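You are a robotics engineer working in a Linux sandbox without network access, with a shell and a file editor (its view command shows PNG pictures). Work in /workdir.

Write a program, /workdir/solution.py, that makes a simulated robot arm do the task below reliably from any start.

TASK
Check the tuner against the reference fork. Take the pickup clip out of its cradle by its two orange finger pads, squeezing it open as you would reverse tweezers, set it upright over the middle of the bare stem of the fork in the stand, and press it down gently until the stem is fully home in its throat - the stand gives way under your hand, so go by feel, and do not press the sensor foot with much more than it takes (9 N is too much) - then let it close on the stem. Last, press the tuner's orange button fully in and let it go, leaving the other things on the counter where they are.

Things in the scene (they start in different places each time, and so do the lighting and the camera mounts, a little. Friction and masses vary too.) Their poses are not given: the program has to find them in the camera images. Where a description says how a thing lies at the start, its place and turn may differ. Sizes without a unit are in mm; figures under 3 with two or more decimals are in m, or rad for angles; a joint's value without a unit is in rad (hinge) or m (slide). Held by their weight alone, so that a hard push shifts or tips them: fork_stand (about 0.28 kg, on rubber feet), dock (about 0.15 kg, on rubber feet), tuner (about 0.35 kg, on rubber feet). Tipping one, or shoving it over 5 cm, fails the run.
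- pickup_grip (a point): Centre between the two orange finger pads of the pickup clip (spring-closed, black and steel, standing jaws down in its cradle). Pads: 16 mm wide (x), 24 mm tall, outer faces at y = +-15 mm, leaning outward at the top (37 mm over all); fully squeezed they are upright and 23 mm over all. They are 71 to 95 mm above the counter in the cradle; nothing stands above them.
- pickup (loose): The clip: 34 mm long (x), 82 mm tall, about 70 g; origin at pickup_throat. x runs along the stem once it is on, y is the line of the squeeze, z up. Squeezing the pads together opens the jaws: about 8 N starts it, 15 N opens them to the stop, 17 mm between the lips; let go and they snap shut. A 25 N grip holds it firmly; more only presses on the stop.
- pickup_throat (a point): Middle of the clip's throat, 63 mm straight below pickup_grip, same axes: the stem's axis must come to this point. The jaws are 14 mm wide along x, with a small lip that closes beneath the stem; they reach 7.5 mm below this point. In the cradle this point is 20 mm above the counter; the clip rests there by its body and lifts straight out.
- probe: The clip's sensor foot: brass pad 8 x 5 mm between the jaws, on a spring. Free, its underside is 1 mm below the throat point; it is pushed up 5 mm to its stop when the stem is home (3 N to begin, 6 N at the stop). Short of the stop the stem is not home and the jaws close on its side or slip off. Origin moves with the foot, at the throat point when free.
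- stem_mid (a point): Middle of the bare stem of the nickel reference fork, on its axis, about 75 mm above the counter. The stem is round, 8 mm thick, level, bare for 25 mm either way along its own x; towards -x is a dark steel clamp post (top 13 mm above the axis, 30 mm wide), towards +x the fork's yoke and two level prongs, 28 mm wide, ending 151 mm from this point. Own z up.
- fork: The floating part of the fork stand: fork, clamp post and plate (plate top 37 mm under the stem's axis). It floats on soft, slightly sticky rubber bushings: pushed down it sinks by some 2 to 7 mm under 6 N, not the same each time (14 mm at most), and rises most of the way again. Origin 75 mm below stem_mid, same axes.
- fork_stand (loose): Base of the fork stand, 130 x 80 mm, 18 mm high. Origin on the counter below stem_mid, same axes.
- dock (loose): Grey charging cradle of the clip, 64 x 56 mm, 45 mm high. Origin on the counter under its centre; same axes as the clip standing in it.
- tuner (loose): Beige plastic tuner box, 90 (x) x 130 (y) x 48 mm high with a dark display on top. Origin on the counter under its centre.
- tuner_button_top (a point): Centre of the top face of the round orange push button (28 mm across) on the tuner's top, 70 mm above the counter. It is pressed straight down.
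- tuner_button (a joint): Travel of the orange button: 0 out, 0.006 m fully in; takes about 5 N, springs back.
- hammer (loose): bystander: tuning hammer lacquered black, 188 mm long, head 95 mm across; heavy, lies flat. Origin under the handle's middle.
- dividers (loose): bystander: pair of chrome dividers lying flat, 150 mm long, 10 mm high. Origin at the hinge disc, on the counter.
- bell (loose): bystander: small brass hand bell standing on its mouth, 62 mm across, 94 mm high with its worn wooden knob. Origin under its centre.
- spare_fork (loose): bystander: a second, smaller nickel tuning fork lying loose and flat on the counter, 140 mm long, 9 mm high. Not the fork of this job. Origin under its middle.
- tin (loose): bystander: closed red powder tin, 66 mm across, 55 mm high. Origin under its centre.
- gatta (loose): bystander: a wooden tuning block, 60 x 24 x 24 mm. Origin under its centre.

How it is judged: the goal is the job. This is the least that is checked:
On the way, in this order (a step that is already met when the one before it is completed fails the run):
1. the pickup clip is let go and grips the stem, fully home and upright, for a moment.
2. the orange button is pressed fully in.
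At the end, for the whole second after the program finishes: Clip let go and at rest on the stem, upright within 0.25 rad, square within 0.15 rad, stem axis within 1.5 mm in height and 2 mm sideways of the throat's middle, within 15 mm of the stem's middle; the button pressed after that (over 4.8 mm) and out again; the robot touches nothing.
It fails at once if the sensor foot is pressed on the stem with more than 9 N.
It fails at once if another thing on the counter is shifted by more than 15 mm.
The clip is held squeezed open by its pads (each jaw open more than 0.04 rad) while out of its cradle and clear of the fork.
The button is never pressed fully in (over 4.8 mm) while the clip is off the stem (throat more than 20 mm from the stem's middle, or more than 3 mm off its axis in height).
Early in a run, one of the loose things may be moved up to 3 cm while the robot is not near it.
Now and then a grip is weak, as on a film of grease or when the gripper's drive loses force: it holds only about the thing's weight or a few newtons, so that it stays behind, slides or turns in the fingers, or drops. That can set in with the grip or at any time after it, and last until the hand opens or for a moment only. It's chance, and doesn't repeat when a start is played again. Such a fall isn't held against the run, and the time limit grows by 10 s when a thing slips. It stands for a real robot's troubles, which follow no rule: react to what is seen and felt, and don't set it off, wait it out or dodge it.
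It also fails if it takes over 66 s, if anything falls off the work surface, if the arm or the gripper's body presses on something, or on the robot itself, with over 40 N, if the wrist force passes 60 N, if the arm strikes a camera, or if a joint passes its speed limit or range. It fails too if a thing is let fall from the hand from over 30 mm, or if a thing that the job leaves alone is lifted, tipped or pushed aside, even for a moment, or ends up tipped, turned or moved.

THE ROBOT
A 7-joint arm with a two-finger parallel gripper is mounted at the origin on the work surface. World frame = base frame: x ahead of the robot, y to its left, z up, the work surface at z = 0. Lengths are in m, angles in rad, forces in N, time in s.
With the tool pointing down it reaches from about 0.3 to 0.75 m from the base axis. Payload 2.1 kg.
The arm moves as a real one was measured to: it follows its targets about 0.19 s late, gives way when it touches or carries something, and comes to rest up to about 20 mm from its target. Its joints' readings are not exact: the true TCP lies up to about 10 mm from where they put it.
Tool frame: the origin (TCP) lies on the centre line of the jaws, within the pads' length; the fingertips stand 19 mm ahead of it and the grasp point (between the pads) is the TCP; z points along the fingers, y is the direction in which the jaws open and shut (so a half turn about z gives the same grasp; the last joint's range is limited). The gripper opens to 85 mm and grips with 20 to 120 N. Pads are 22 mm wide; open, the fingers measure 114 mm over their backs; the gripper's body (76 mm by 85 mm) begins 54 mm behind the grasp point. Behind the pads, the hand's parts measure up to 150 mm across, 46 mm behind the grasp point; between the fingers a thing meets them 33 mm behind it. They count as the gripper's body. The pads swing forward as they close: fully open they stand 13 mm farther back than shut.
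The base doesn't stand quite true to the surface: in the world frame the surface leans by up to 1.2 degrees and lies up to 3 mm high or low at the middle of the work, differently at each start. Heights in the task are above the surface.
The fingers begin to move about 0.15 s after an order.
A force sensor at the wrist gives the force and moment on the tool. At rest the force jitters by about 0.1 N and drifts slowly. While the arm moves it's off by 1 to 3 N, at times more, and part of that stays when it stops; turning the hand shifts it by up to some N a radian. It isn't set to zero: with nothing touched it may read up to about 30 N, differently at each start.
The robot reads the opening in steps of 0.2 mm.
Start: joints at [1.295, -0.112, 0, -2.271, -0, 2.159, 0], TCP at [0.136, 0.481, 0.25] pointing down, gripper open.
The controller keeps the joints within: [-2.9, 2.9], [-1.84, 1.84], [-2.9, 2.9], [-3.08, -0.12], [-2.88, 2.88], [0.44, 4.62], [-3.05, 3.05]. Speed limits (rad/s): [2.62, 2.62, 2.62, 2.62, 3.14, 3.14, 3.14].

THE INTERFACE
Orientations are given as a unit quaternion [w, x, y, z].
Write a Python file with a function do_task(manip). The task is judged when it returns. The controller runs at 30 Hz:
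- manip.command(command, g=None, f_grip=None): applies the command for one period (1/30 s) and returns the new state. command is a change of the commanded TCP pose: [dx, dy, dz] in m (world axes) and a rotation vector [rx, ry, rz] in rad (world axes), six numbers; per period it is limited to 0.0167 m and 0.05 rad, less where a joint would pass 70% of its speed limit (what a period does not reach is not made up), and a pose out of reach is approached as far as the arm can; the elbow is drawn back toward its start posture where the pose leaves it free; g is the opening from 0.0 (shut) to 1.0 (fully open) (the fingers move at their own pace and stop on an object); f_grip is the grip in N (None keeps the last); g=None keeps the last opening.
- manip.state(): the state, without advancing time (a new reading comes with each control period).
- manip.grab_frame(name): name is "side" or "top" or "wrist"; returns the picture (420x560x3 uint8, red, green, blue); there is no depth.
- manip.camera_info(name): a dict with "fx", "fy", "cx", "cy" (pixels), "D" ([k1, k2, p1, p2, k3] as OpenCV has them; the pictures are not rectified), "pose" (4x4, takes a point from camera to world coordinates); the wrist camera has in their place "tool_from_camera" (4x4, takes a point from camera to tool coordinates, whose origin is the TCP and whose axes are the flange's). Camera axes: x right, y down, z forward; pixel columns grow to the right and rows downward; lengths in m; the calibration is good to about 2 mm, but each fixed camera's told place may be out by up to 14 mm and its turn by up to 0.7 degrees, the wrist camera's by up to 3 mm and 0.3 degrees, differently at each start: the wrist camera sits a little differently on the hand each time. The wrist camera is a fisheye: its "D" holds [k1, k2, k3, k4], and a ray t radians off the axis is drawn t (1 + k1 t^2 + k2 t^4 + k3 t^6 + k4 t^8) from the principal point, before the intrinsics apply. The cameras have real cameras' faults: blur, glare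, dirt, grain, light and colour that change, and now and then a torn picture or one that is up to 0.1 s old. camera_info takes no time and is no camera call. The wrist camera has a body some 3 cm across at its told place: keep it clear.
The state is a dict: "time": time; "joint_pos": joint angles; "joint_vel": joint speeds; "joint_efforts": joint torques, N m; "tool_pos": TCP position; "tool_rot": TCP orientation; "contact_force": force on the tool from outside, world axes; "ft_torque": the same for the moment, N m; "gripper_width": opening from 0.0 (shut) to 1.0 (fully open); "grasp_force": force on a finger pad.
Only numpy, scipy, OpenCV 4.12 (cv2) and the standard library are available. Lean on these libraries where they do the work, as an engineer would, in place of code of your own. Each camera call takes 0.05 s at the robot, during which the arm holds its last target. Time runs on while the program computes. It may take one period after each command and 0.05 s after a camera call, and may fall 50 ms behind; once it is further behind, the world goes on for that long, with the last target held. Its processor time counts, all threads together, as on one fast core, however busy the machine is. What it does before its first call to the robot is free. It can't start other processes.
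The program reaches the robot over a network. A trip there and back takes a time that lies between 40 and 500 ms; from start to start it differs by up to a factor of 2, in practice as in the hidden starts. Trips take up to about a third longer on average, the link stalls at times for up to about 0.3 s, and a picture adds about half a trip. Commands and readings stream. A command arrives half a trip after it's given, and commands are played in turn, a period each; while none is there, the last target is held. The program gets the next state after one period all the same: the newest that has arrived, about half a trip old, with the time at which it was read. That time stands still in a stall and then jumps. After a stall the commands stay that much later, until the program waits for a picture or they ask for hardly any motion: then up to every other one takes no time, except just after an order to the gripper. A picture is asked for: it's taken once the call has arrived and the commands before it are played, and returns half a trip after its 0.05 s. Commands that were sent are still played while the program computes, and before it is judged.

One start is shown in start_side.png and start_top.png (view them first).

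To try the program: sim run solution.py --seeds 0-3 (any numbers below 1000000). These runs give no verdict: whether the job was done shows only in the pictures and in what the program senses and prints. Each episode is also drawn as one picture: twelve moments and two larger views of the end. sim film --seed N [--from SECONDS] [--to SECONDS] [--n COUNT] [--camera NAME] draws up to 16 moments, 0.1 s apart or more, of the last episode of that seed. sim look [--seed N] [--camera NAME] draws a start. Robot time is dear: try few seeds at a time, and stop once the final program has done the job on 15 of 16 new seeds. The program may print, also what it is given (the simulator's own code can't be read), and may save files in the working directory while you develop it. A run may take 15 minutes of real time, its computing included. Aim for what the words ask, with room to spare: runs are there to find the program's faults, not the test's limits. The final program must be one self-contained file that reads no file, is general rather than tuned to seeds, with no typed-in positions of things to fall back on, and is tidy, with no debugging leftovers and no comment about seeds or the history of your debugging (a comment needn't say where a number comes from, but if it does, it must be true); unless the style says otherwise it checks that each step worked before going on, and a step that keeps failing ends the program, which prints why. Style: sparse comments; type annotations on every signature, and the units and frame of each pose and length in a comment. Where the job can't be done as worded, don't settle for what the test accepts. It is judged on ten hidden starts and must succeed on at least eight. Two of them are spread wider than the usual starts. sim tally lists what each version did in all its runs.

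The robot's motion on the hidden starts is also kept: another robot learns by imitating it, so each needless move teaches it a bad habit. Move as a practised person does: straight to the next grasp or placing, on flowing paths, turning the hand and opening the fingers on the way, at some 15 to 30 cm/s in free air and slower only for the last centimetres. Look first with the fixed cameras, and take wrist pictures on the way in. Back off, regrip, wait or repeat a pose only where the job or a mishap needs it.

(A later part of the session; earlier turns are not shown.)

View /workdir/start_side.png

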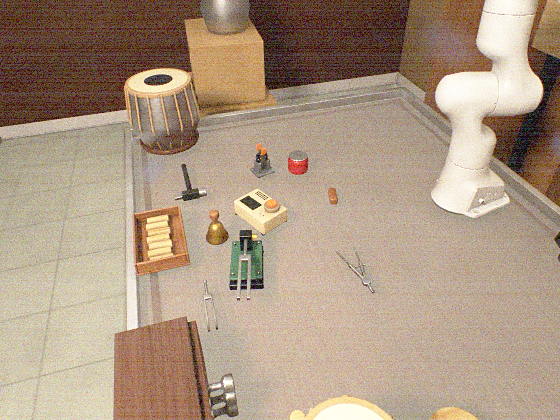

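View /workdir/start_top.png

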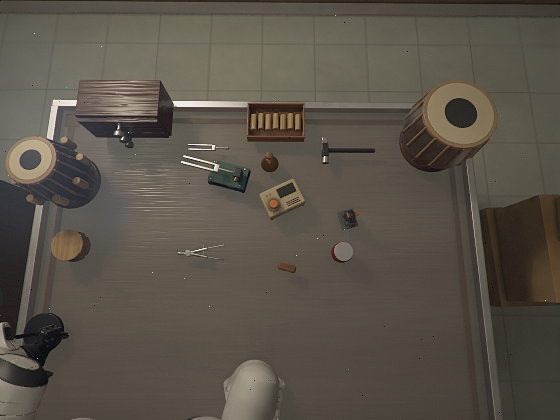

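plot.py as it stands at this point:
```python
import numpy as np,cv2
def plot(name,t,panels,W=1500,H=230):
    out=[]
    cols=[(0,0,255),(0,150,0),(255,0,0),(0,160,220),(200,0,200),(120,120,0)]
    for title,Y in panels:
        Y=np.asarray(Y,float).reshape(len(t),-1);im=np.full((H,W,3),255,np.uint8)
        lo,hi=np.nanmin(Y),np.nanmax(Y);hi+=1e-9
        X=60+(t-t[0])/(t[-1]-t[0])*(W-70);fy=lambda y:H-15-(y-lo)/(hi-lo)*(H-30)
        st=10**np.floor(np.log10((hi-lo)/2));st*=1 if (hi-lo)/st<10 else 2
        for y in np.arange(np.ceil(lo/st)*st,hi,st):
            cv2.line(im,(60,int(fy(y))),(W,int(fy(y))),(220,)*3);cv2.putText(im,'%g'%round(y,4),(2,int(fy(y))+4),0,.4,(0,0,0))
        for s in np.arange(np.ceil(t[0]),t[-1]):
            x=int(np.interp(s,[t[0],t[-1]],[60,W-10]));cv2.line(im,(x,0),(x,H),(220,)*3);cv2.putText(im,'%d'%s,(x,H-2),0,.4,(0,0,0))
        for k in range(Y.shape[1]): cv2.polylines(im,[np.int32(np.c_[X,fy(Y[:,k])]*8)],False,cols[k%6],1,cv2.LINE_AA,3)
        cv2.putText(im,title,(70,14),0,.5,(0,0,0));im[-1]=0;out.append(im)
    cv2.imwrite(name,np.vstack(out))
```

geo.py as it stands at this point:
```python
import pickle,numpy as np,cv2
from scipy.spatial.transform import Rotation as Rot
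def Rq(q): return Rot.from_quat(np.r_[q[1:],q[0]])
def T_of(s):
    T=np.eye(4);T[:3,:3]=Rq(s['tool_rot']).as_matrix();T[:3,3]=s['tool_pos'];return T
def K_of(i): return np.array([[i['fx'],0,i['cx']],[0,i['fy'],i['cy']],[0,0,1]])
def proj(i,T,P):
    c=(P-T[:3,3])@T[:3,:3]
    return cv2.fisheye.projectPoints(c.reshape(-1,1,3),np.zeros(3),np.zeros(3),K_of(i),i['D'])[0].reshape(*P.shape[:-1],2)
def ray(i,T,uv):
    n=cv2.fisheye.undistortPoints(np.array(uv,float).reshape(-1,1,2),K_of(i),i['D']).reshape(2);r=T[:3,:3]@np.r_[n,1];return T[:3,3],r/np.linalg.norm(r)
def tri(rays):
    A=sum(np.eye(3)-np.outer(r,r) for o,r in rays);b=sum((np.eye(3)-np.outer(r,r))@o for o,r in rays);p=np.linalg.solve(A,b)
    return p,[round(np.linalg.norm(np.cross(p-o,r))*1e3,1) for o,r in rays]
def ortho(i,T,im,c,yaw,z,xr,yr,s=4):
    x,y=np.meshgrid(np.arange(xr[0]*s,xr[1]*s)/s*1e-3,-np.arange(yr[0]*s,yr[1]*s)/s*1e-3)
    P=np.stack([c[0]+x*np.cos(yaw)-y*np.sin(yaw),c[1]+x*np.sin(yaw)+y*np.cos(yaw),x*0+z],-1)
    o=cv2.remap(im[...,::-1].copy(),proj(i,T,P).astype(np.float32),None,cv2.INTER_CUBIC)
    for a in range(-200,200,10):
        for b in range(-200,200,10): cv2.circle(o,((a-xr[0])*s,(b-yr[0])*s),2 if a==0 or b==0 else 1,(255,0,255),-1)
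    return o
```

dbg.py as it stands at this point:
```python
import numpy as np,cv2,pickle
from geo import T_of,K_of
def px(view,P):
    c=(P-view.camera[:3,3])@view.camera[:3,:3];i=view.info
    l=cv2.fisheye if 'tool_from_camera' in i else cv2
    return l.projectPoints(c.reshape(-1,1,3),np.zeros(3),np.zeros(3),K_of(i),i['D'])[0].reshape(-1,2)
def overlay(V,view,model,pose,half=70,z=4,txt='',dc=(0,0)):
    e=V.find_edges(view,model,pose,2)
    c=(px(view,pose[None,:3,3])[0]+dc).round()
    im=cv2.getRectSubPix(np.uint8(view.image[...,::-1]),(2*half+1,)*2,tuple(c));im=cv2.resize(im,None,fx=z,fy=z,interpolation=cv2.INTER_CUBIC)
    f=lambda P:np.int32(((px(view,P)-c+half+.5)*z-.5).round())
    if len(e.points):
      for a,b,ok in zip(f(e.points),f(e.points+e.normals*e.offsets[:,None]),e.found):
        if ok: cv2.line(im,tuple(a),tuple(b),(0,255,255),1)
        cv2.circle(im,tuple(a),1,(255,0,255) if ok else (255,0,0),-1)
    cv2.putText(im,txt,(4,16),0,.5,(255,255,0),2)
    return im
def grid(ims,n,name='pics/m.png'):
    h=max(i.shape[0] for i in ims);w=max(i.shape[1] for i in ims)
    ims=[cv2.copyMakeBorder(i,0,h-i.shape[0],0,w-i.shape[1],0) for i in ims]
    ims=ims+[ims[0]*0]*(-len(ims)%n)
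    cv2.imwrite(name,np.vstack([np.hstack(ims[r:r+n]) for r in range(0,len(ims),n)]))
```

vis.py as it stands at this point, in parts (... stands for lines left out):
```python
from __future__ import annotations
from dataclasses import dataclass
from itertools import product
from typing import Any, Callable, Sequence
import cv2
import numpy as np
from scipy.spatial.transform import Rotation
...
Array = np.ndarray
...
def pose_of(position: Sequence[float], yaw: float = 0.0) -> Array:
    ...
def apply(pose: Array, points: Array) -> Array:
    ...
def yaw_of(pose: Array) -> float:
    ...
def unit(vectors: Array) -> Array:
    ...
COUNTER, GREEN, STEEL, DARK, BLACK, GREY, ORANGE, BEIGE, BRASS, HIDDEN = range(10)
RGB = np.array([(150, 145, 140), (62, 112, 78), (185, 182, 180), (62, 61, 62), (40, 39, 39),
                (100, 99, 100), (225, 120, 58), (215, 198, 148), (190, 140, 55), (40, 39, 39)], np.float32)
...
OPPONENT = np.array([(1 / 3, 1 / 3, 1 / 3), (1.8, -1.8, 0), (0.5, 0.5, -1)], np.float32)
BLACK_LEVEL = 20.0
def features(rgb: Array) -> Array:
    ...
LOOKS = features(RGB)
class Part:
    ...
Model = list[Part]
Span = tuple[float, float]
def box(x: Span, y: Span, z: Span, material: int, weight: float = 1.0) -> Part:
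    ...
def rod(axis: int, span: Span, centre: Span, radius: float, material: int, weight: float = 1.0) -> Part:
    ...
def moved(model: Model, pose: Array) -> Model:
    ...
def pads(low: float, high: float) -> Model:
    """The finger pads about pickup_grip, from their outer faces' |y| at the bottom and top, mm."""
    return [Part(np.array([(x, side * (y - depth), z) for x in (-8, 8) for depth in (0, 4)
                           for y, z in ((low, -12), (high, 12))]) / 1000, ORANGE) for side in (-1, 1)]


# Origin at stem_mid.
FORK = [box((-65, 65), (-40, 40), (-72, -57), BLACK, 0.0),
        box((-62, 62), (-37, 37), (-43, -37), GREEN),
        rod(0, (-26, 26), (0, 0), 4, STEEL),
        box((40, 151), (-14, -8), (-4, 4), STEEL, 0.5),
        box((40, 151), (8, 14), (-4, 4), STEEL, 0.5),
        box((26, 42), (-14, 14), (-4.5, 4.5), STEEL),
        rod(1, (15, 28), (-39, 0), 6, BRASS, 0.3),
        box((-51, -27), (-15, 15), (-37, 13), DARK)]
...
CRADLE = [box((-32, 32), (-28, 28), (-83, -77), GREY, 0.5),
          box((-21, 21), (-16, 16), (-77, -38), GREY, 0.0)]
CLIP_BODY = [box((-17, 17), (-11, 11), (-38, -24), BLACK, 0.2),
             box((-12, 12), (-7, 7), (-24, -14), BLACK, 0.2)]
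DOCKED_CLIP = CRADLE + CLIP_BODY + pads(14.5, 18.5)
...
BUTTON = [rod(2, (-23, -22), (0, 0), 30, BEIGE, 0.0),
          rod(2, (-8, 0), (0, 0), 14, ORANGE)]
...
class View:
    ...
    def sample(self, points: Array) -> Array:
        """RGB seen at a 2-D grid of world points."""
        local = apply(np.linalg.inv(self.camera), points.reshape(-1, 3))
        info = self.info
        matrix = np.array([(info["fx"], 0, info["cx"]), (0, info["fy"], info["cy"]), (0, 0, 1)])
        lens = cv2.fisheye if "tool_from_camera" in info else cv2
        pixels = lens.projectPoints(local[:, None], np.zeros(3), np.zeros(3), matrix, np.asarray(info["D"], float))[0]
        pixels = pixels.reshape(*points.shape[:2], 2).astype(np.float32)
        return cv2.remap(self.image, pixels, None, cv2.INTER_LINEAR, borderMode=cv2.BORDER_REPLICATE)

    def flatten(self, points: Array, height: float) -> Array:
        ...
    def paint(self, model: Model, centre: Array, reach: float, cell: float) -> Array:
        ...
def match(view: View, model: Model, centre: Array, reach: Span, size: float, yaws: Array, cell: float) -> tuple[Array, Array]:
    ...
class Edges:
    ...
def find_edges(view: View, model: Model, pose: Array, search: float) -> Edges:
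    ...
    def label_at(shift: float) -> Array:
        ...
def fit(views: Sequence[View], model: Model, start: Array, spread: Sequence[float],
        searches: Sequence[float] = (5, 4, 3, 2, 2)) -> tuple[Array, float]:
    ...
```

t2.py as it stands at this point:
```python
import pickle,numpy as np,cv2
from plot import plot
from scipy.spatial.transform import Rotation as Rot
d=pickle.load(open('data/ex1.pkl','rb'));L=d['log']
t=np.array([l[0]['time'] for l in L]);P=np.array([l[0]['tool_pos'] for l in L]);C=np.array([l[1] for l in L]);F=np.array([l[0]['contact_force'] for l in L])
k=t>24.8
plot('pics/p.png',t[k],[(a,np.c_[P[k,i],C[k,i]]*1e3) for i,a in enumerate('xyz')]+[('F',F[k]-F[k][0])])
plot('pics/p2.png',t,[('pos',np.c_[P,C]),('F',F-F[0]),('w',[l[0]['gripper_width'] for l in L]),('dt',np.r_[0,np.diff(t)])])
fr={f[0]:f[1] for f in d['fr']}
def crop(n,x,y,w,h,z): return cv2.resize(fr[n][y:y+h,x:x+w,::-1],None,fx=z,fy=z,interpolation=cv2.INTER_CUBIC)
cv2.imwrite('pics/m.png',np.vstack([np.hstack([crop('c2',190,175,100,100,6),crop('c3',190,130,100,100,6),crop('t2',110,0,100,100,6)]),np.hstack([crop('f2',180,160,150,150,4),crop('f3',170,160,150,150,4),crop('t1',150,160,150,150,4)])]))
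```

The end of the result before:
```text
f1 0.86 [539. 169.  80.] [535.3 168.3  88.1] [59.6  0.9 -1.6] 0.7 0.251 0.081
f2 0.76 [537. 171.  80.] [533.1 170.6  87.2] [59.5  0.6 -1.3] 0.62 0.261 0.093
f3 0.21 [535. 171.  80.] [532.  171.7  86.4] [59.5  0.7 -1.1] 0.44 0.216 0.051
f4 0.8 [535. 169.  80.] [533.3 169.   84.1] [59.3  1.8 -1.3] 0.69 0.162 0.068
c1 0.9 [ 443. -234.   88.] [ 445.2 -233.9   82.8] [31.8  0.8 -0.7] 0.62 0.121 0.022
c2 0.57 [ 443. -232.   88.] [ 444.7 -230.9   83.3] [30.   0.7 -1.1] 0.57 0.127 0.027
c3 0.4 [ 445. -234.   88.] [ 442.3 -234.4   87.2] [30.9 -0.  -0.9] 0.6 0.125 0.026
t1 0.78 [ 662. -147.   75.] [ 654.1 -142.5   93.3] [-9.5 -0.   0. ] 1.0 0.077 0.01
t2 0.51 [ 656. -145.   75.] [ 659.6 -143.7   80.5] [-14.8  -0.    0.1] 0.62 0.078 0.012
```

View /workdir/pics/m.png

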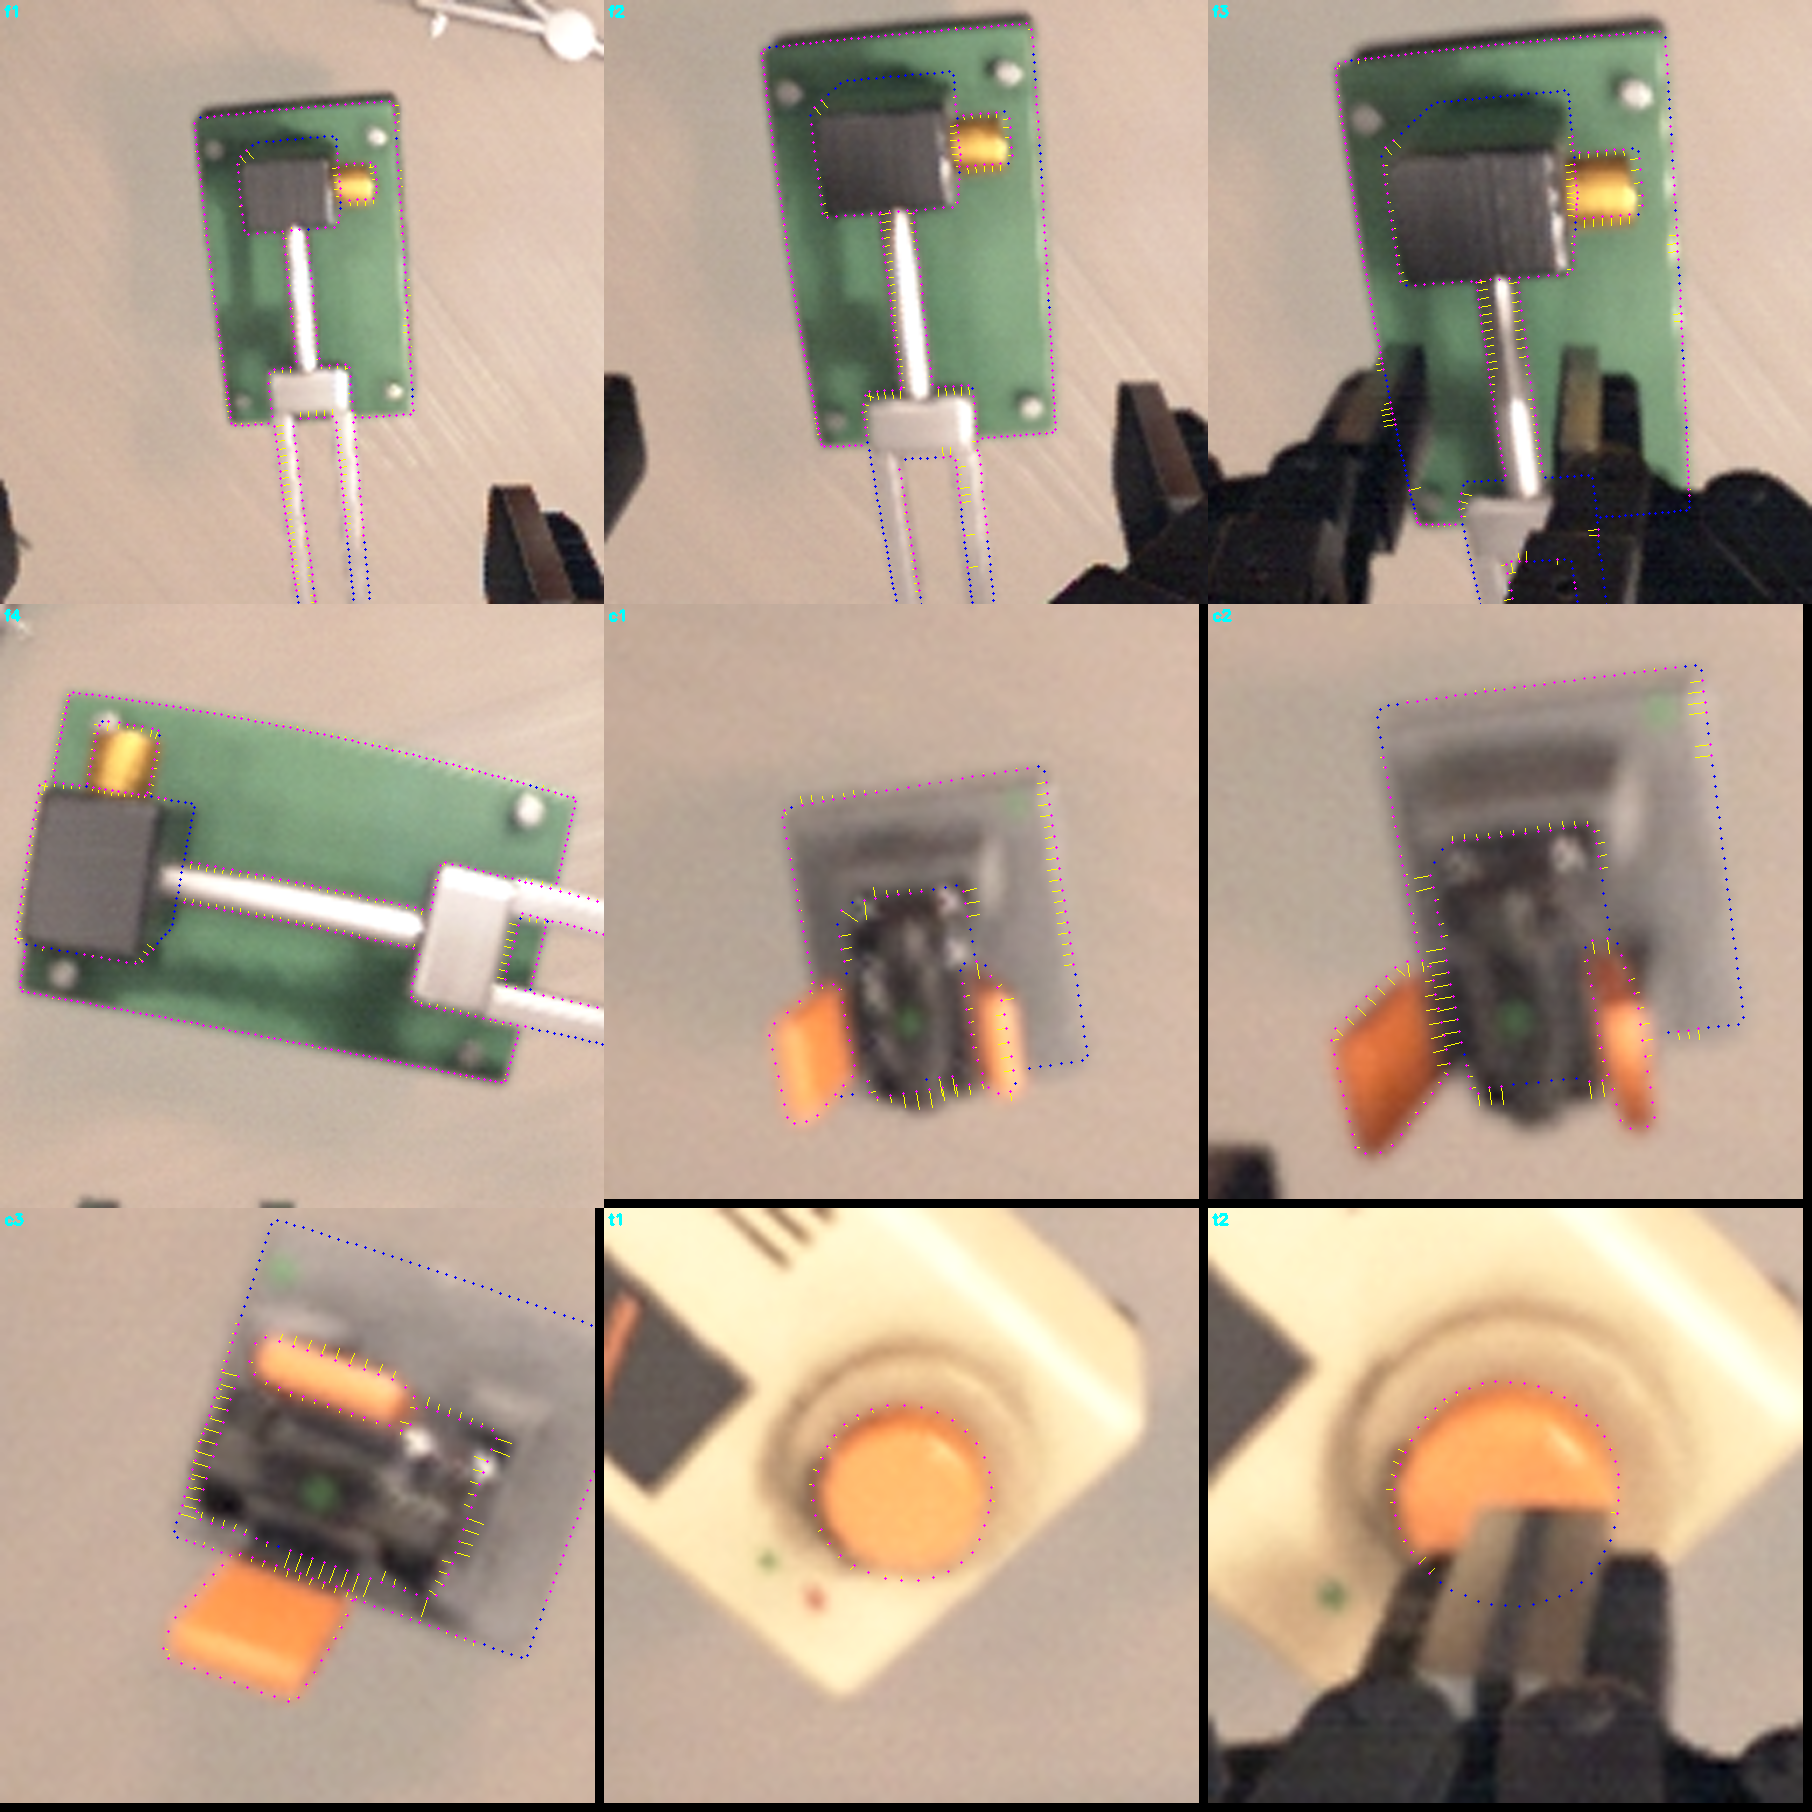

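```bash
cd /workdir; python3 - <<'E'
s=open('vis.py').read()
a=s.index('        local = apply(np.linalg.inv(self.camera)');b=s.index('        return cv2.remap')
s=s[:a]+'''        x, y, z = np.moveaxis(np.float32((points - self.camera[:3, 3]) @ self.camera[:3, :3]), -1, 0)
        info, k = self.info, np.float32(self.info["D"])
        if "tool_from_camera" in info:
            radius = np.hypot(x, y) + 1e-9
            angle = np.arctan2(radius, z)
            scale = angle * np.polyval([*k[::-1], 1], angle ** 2) / radius
            x, y = x * scale, y * scale
        else:
            x, y = x / z, y / z
            r2 = x * x + y * y
            scale = np.polyval([k[4], k[1], k[0], 1], r2) + 2 * (k[2] * y + k[3] * x)
            x, y = x * scale + k[3] * r2, y * scale + k[2] * r2
        pixels = np.float32(np.dstack([x * info["fx"] + info["cx"], y * info["fy"] + info["cy"]]))
'''+s[b:]
s=s.replace("box((-51, -27), (-15, 15), (-37, 13), DARK)]","box((-51, -27), (-15, 15), (-37, 10), DARK, 0.0),\n        box((-51, -27), (-15, 15), (10, 13), DARK)]")
open('vis.py','w').write(s)
E
cat > arm.py <<'E'

# ---------------------------------------------------------------- motion

PERIOD = 1 / 30
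FULL_OPENING = 0.085
POINT_DOWN = Rotation.from_euler("x", np.pi)


class Arm:
    """Moves a point of the hand along wanted paths, and trims out the arm's friction and sag."""

    def __init__(self, manip: Any) -> None:
        self.manip = manip
        self.state = manip.state()
        self.tip = np.zeros(3)  # the point that is steered, tool frame
        self.goal = self.tool()[:3, 3]  # where that point is wanted, world frame
        self.turn = Rotation.from_matrix(self.tool()[:3, :3])
        self.sent = self.goal.copy()  # commanded TCP, world frame
        self.trim = np.zeros(3)
        self.trail = deque([self.goal.copy()] * 12, maxlen=12)

    def tool(self) -> Array:
        pose = pose_of(self.state["tool_pos"])
        pose[:3, :3] = Rotation.from_quat(np.roll(self.state["tool_rot"], -1)).as_matrix()
        return pose

    def here(self) -> Array:
        return apply(self.tool(), self.tip)

    def width(self) -> float:
        return self.state["gripper_width"] * FULL_OPENING

    def steer(self, tip: Array) -> None:
        shift = self.turn.apply(tip - self.tip)
        self.tip, self.goal = tip, self.goal + shift
        self.trail = deque((p + shift for p in self.trail), maxlen=self.trail.maxlen)

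    def step(self, goal: Array, turn: Rotation | None = None, opening: float | None = None,
             grip: float | None = None, trim: Sequence[float] = (1, 1, 1)) -> None:
        turn = self.turn if turn is None else turn
        target = goal - turn.apply(self.tip) + self.trim
        before = self.state["time"]
        self.state = self.manip.command(np.r_[target - self.sent, (turn * self.turn.inv()).as_rotvec()],
                                        None if opening is None else opening / FULL_OPENING, grip)
        self.goal, self.turn, self.sent = goal.copy(), turn, target
        self.trail.append(self.goal)
        if self.state["time"] > before:
            error = self.trail[1] - self.here()
            velocity = (self.trail[2] - self.trail[0]) / (2 * PERIOD)
            speed2 = velocity @ velocity
            error -= velocity * (velocity @ error) / (speed2 + 0.02 ** 2)
            self.trim += np.clip(error, -0.01, 0.01) * trim * 1.6 * PERIOD / (1 + speed2 / 0.12 ** 2)
            self.trim = np.clip(self.trim, -0.025, 0.025)

    def hold(self, seconds: float, **kwargs: Any) -> None:
        for _ in range(round(seconds / PERIOD)):
            self.step(self.goal, **kwargs)

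    def glide(self, points: Sequence[Array], yaw: float | None = None, speed: float = 0.25, opening: float | None = None) -> None:
        control = np.array([self.goal, *points])
        curve = BPoly(control[:, None], [0, 1])(np.linspace(0, 1, 100))
        arc = np.r_[0, np.cumsum(np.linalg.norm(np.diff(curve, axis=0), axis=1))]
        first = self.turn
        spin = np.zeros(3) if yaw is None else (Rotation.from_euler("z", yaw) * POINT_DOWN * first.inv()).as_rotvec()
        seconds = max(arc[-1] / speed + 0.4, np.linalg.norm(spin) / 0.85)
        count = int(seconds / PERIOD)
        for k in range(1, count + 1):
            u = k / count
            u = u * u * (3 - 2 * u)
            goal = np.array([np.interp(u * arc[-1], arc, c) for c in curve.T])
            self.step(goal, Rotation.from_rotvec(spin * u) * first, opening)

    def picture(self, name: str) -> Array:
        before = self.state["time"]
        image = self.manip.grab_frame(name)
        self.state = self.manip.state()
        self.trail.extend([self.goal] * round((self.state["time"] - before) / PERIOD))
        return image
E
cat > rec.py <<'E'
import pickle,time,traceback,numpy as np
class Rec:
    def __init__(s,m): s.m=m;s.log=[];s.fr=[];s.notes=[];s.arm=None
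    def state(s): return s.m.state()
    def camera_info(s,n): return s.m.camera_info(n)
    def command(s,c,g=None,f=None):
        r=s.m.command(c,g,f);a=s.arm
        s.log.append((r,np.array(c),g,f,None if a is None else (a.goal.copy(),a.tip.copy(),a.trim.copy())));return r
    def grab_frame(s,n):
        s0=s.m.state();im=s.m.grab_frame(n);s.fr.append((n,im,s0,s.m.state(),len(s.log)));return im
    def save(s,name): pickle.dump(dict(log=s.log,fr=s.fr,notes=s.notes,info={c:s.m.camera_info(c) for c in('top','side','wrist')}),open(name,'wb'))
E
cat vis.py > ex2.py; cat >> ex2.py <<'E'
from collections import deque
from scipy.interpolate import BPoly
exec(open('/workdir/rec.py').read())
E
cat arm.py >> ex2.py; cat >> ex2.py <<'E'
def do_task(m):
    m=Rec(m);a=Arm(m);m.arm=a;info=m.camera_info('wrist');UP=np.array([0,0,1.])
    np.set_printoptions(precision=1,suppress=True)
    def look(M,p,n):
        v=View(a.picture('wrist'),info,a.tool()@info['tool_from_camera'],[])
        p,q=fit([v],M,p,(.02,.02,.01,.015,.015,.2));print(n,a.state['time'],p[:3,3]*1e3,np.degrees(yaw_of(p)),q,(a.here()-a.goal)*1e3);return p
    try:
        a.picture('wrist')
        c=pose_of((.4447,-.232,.084),np.radians(31));f=pose_of((.533,.1706,.087),np.radians(59.5))
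        a.glide([c[:3,3]+UP*.12,c[:3,3]+UP*.07],yaw_of(c),opening=.065)
        c=look(DOCKED_CLIP,c,'c1')
        a.glide([c[:3,3]+UP*.03,c[:3,3]+UP*.015],yaw_of(c),.08);a.hold(.4)
        c=look(DOCKED_CLIP,c,'c2')
        a.glide([c[:3,3]+UP*.002],None,.05);a.hold(.5)
        look(DOCKED_CLIP,c,'c3')
        a.hold(1.2,opening=0,grip=30,trim=(0,0,0));a.picture('wrist');print(a.width(),a.state['grasp_force'])
        a.glide([a.goal+UP*.06],None,.1);a.hold(.4);a.picture('wrist');a.picture('side')
        a.steer(np.array([0,0,.063]))
        a.glide([a.goal+UP*.08,f[:3,3]+UP*.1,f[:3,3]+UP*.05],yaw_of(f))
        f=look(FORK,f,'f1')
        a.glide([f[:3,3]+UP*.03,f[:3,3]+UP*.02],yaw_of(f),.06);a.hold(.4)
        f=look(FORK,f,'f2');a.picture('side')
        a.glide([f[:3,3]+UP*.015],None,.05);a.hold(.5)
        f=look(FORK,f,'f3')
        z=np.mean([l[0]['contact_force'] for l in m.log[-8:]],0);F=0
        for k in range(300):
            F+=.4*(a.state['contact_force'][2]-z[2]-F)
            if F>7.0:break
            a.step(a.goal-UP*PERIOD*np.clip((7.6-F)*.0016,0,.008),trim=(1,1,0))
        a.hold(.6,trim=(1,1,0));look(FORK,f,'f4');a.picture('side')
        a.hold(1.2,opening=.06,trim=(0,0,0));look(FORK,f,'f5');a.picture('side')
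        a.glide([a.goal+UP*.04],None,.1);a.hold(.4);look(FORK,f,'f6')
        a.glide([a.goal+[.04,0,.02]],0,.1);a.hold(.4);look(FORK,f,'f7')
    finally: m.save('data/ex2.pkl')
E
sim run ex2.py --seeds 0
cat > pl.py <<'E'
import pickle,sys,numpy as np,cv2
from plot import plot
from geo import T_of
d=pickle.load(open(sys.argv[1],'rb'));L=d['log'];t0,t1=map(float,sys.argv[2:4])
L=[l for l in L if t0<=l[0]['time']<=t1]
t=np.array([l[0]['time'] for l in L]);P=np.array([(T_of(l[0])@np.r_[l[4][1],1])[:3] for l in L]);G=np.array([l[4][0] for l in L]);F=np.array([l[0]['contact_force'] for l in L])
plot('pics/p.png',t,[('err xy',np.clip((P-G)[:,:2]*1e3,-8,8)),('trim',np.array([l[4][2] for l in L])*1e3),('z',np.c_[P[:,2],G[:,2]]*1e3),('F',F-F[0]),('w,grasp',[(l[0]['gripper_width']*85,l[0]['grasp_force']) for l in L])])
E
python3 pl.py data/ex2.pkl 3 40
python3 - <<'E'
import pickle,cv2,numpy as np
from dbg import grid
d=pickle.load(open('data/ex2.pkl','rb'))
grid([cv2.resize(f[1][150:330,165:345,::-1],None,fx=2.6,fy=2.6,interpolation=cv2.INTER_CUBIC) for f in d['fr'] if f[0]=='wrist'][1:],4)
E
```

View /workdir/pics/m.png

View /workdir/pics/p.png

```text
seed 0: ran (31.06 s, 0.06 s of it while the program computed)
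  peaks (forces smoothed over 0.04 s; joint_speed as a share of its limit): {'wrist_N': 8.58, 'joint_speed': 0.39}
  printed:
    c1 3.825 [ 445.6 -233.9   80.5] 29.22767780447166 0.666365280289331 [-8.7  5.4  4.6]
    c2 5.4917 [ 446.4 -228.1   81.1] 30.094140782556494 0.5684542586750788 [ 1.3 -0.4  1.5]
    c3 6.8167 [ 445.8 -228.    81.9] 30.263668410966492 0.4960136674259681 [ 3.2 -2.   0.4]
    0.022212470725995317 32.08160803456394
    f1 12.2333 [532.1 156.4 101.6] 61.055841359043924 0.39779161947904873 [-16.9  -0.9   6.4]
    f2 13.5583 [533.9 152.2 102.9] 60.24443187265799 0.32545931758530183 [-2.   1.1  0.9]
    f3 14.875 [536.6 152.5  87.1] 59.93647511000373 0.5084464137358072 [-0.  -0.1  0.3]
    f4 24.4917 [536.1 153.1  81.4] 59.70844386122236 0.4779106663412253 [-0.   0.4 13.3]
    f5 26.0083 [535.7 153.5  83.3] 59.832339652764304 0.4839924670433145 [ 3.2 -5.7  1.9]
    f6 27.625 [536.2 153.1  84. ] 60.021970111846585 0.5473982483256054 [ 6.5  0.3 -6. ]
    f7 29.6667 [539.1 149.4  83.5] 59.17842352016826 0.7479900194067093 [-2.9 -1.2  1.6]
seed 0 drawn, picture: /workdir/pics/film_26_0.png
1 run
```

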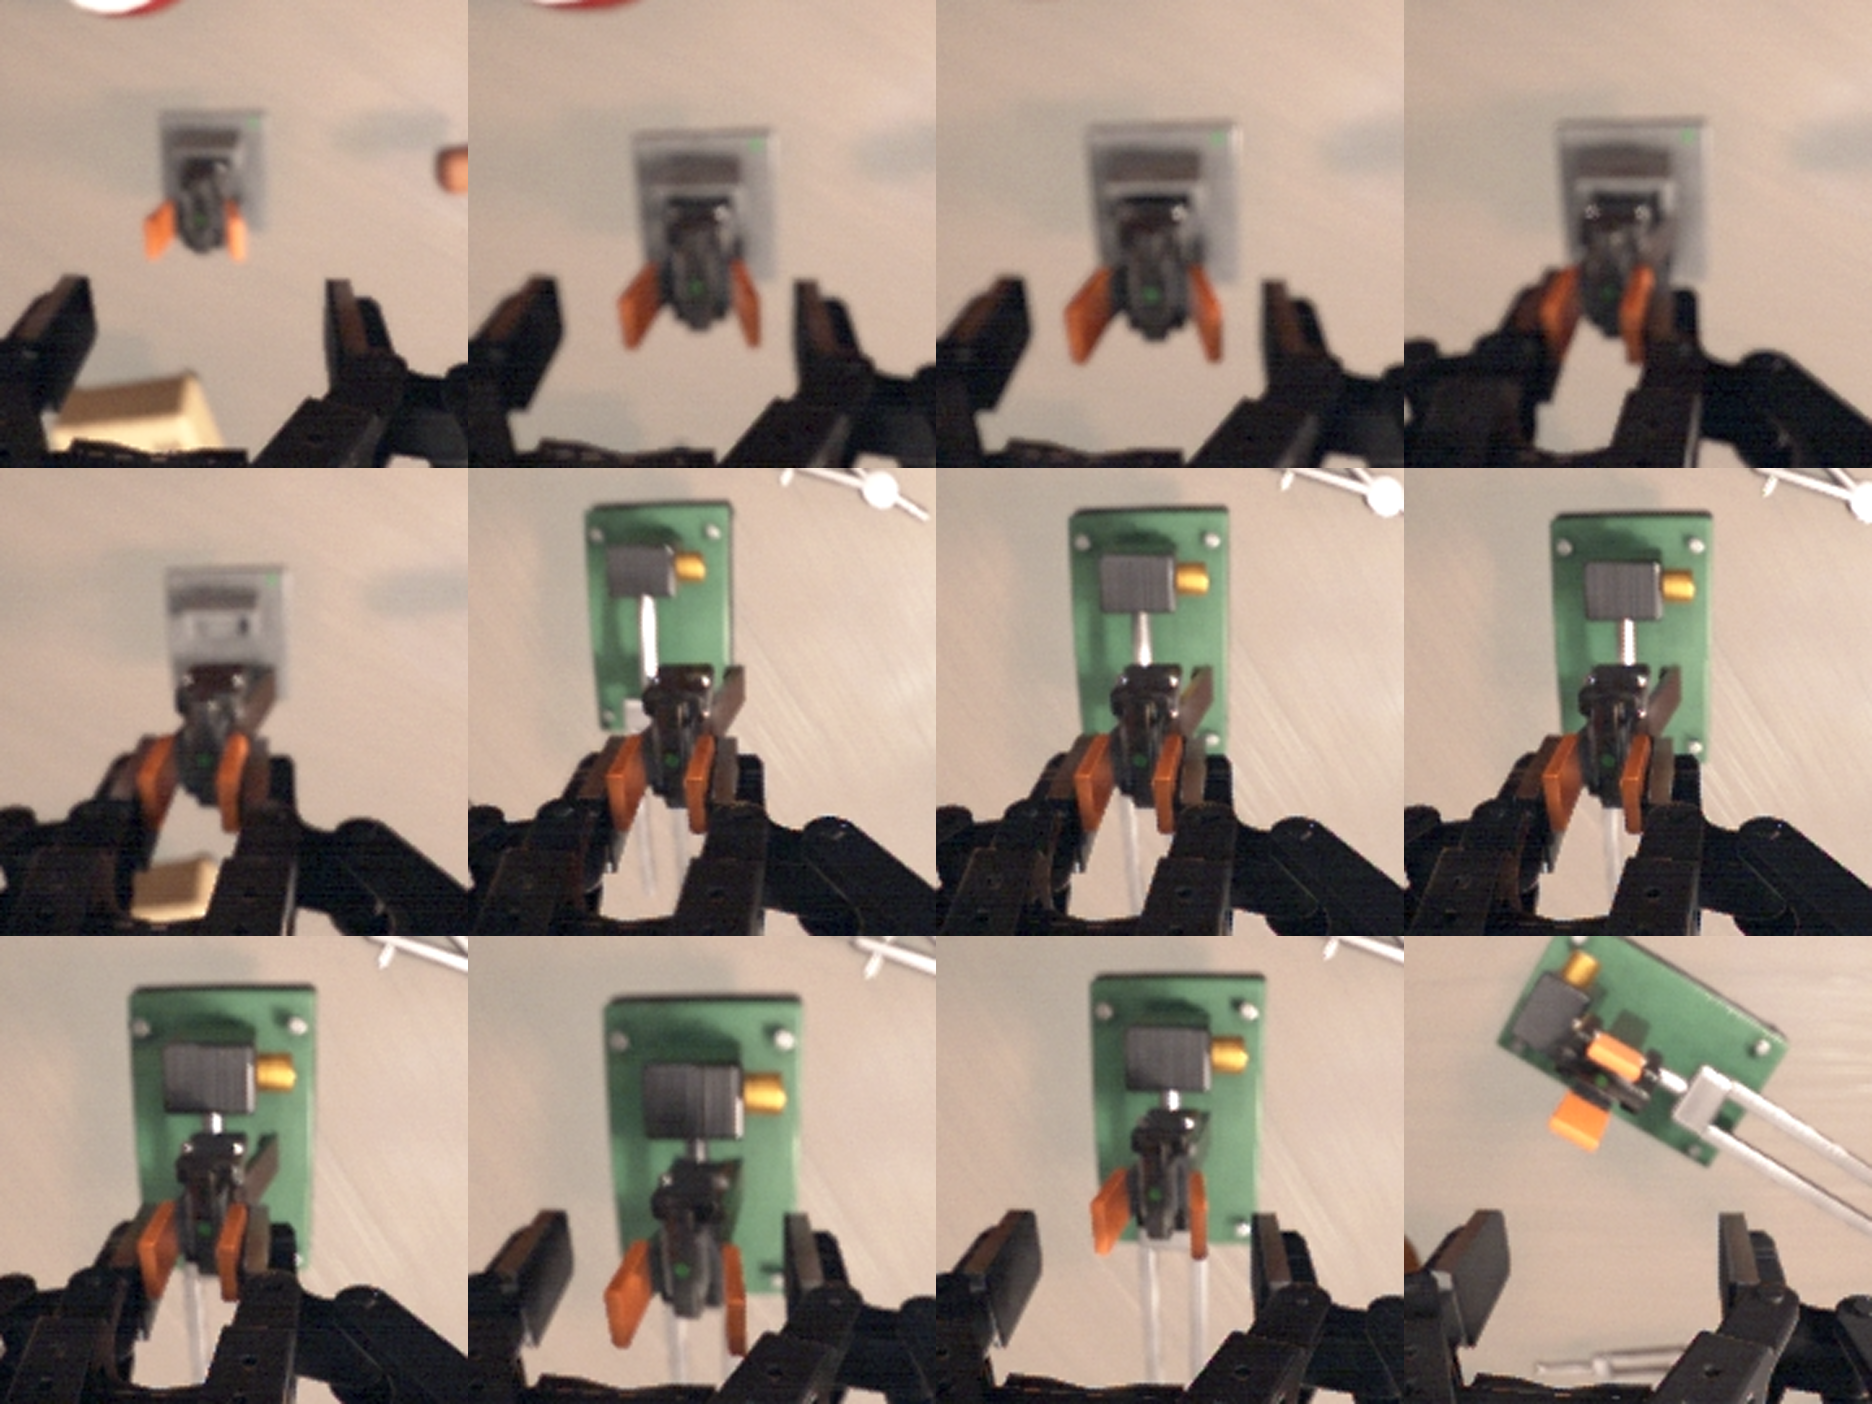

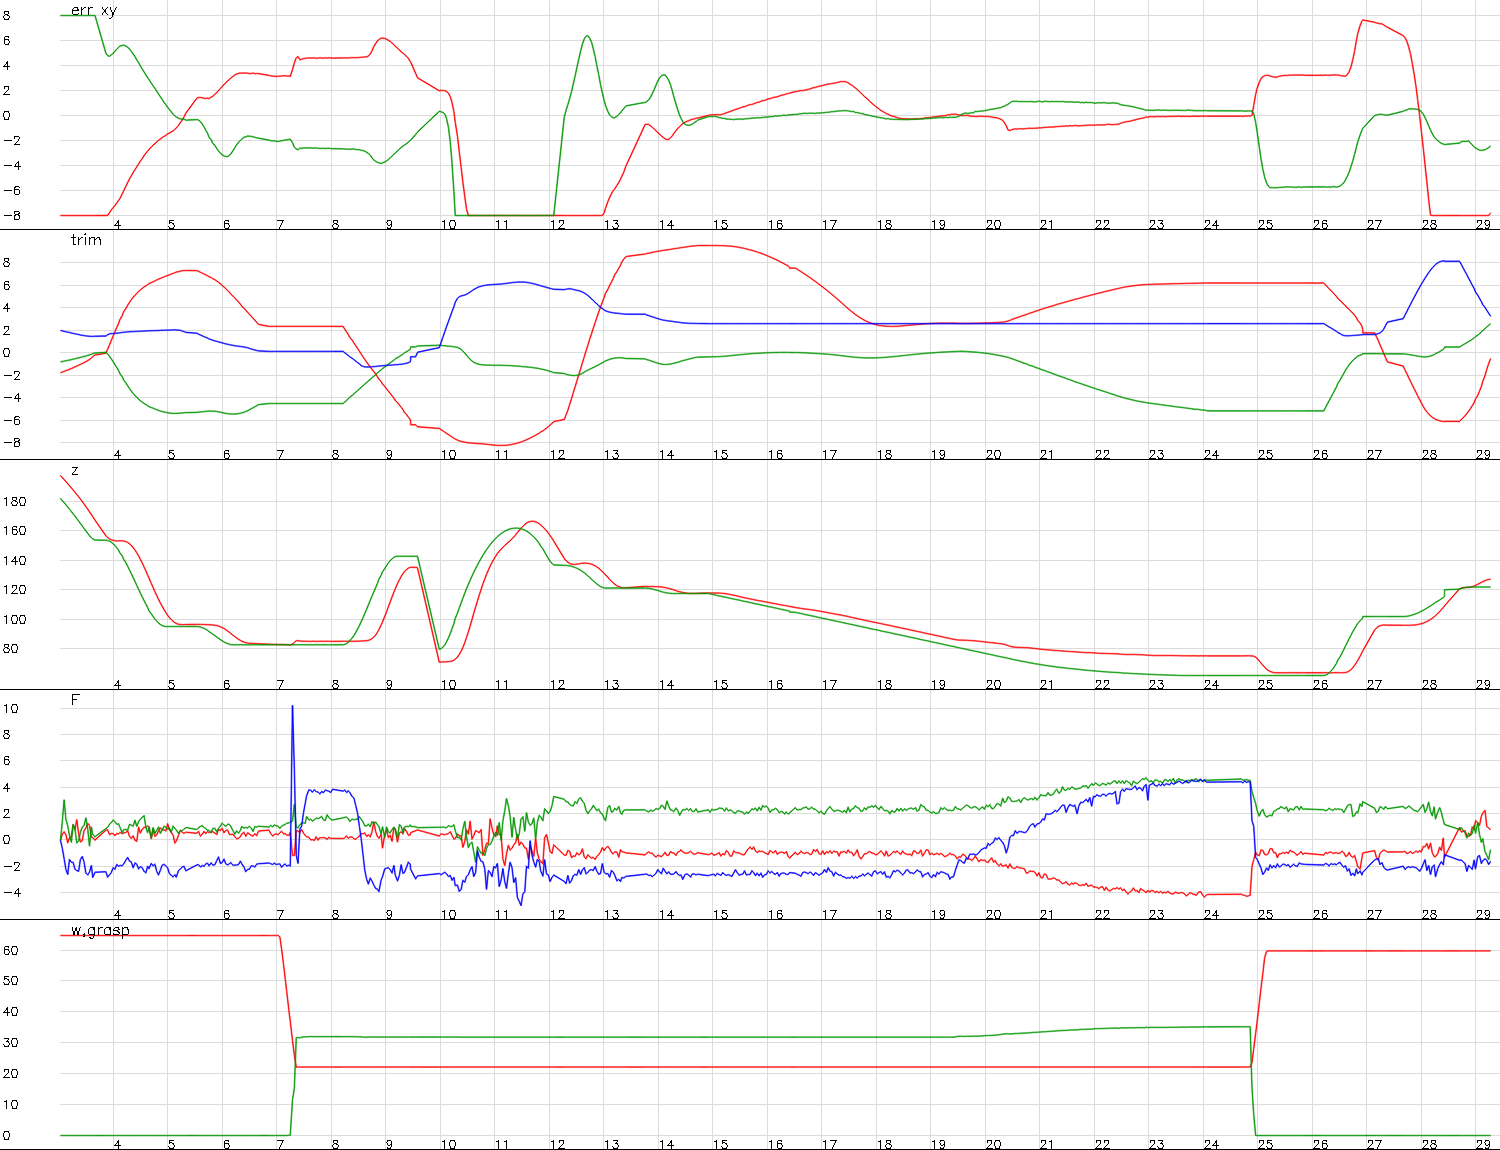

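```bash
cd /workdir; cat > idn.py <<'E'
import pickle,sys,numpy as np
from geo import *
from plot import plot
from scipy.optimize import least_squares
np.set_printoptions(precision=3,suppress=True,linewidth=160)
DH=[(0,.333,0),(0,0,-1),(0,.316,1),(.0825,0,1),(-.0825,.384,-1),(0,0,1),(.088,0,1)]
def jac(q,p):
    T=np.eye(4);c=[]
    for (a,d,al),t in zip(DH,q):
        A=np.eye(4);A[:3,:3]=Rot.from_euler('XZ',[al*np.pi/2,t]).as_matrix();A[:3,3]=np.array([a,0,0])+A[:3,2]*d;T=T@A
        c.append(np.r_[np.cross(T[:3,2],p-T[:3,3]),T[:3,2]])
    return np.array(c).T,T
def load(n):
    d=pickle.load(open(n,'rb'));L=d['log']
    t=np.array([l[0]['time'] for l in L]);S=[l[0] for l in L]
    if 'ex1' in n: C=np.array([l[1] for l in L]);R=Rot.from_quat([l[2] for l in L])
    else:
        C=np.cumsum([l[1][:3] for l in L],0)+S[0]['tool_pos'];r=Rq(S[0]['tool_rot']);R=[]
        for l in L: r=Rot.from_rotvec(l[1][3:])*r;R.append(r)
        R=Rot.concatenate(R)
    C=C+np.array([.136,.481,.25])*0
    return t,S,C,R
if __name__=='__main__':
  t,S,C,R=load(sys.argv[1]);q=np.array([s['joint_pos'] for s in S]);P=np.array([s['tool_pos'] for s in S])
  J,T=jac(q[0],P[0]);print(np.linalg.inv(T)@np.r_[P[0],1])
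  k=np.clip(np.searchsorted(t,t-.29),0,len(t)-1)
  e=np.c_[C[k]-P,(R[k]*Rot.concatenate([Rq(s['tool_rot']) for s in S]).inv()).as_rotvec()]
  Js=np.array([jac(a,b)[0] for a,b in zip(q,P)])
  eq=np.einsum('nij,nj->ni',np.linalg.pinv(Js),e)
  Kq=np.array([40,30,50,25,35,25,10.]);Kx=np.array([400,400,400,15,15,15.])
  tau=eq*Kq+np.einsum('nji,nj->ni',Js,e*Kx)
  v=np.array([s['joint_vel'] for s in S])
  plot('pics/p.png',t,[('j%d tau, eq*50, tanh v'%(j+1),np.clip(np.c_[tau[:,j],eq[:,j]*50,np.tanh(v[:,j]/.01)],-3,3)) for j in range(7)],H=200)
E
python3 idn.py data/ex1.pkl
```

View /workdir/pics/p.png

```text
[ 0.    -0.     0.261  1.   ]
```

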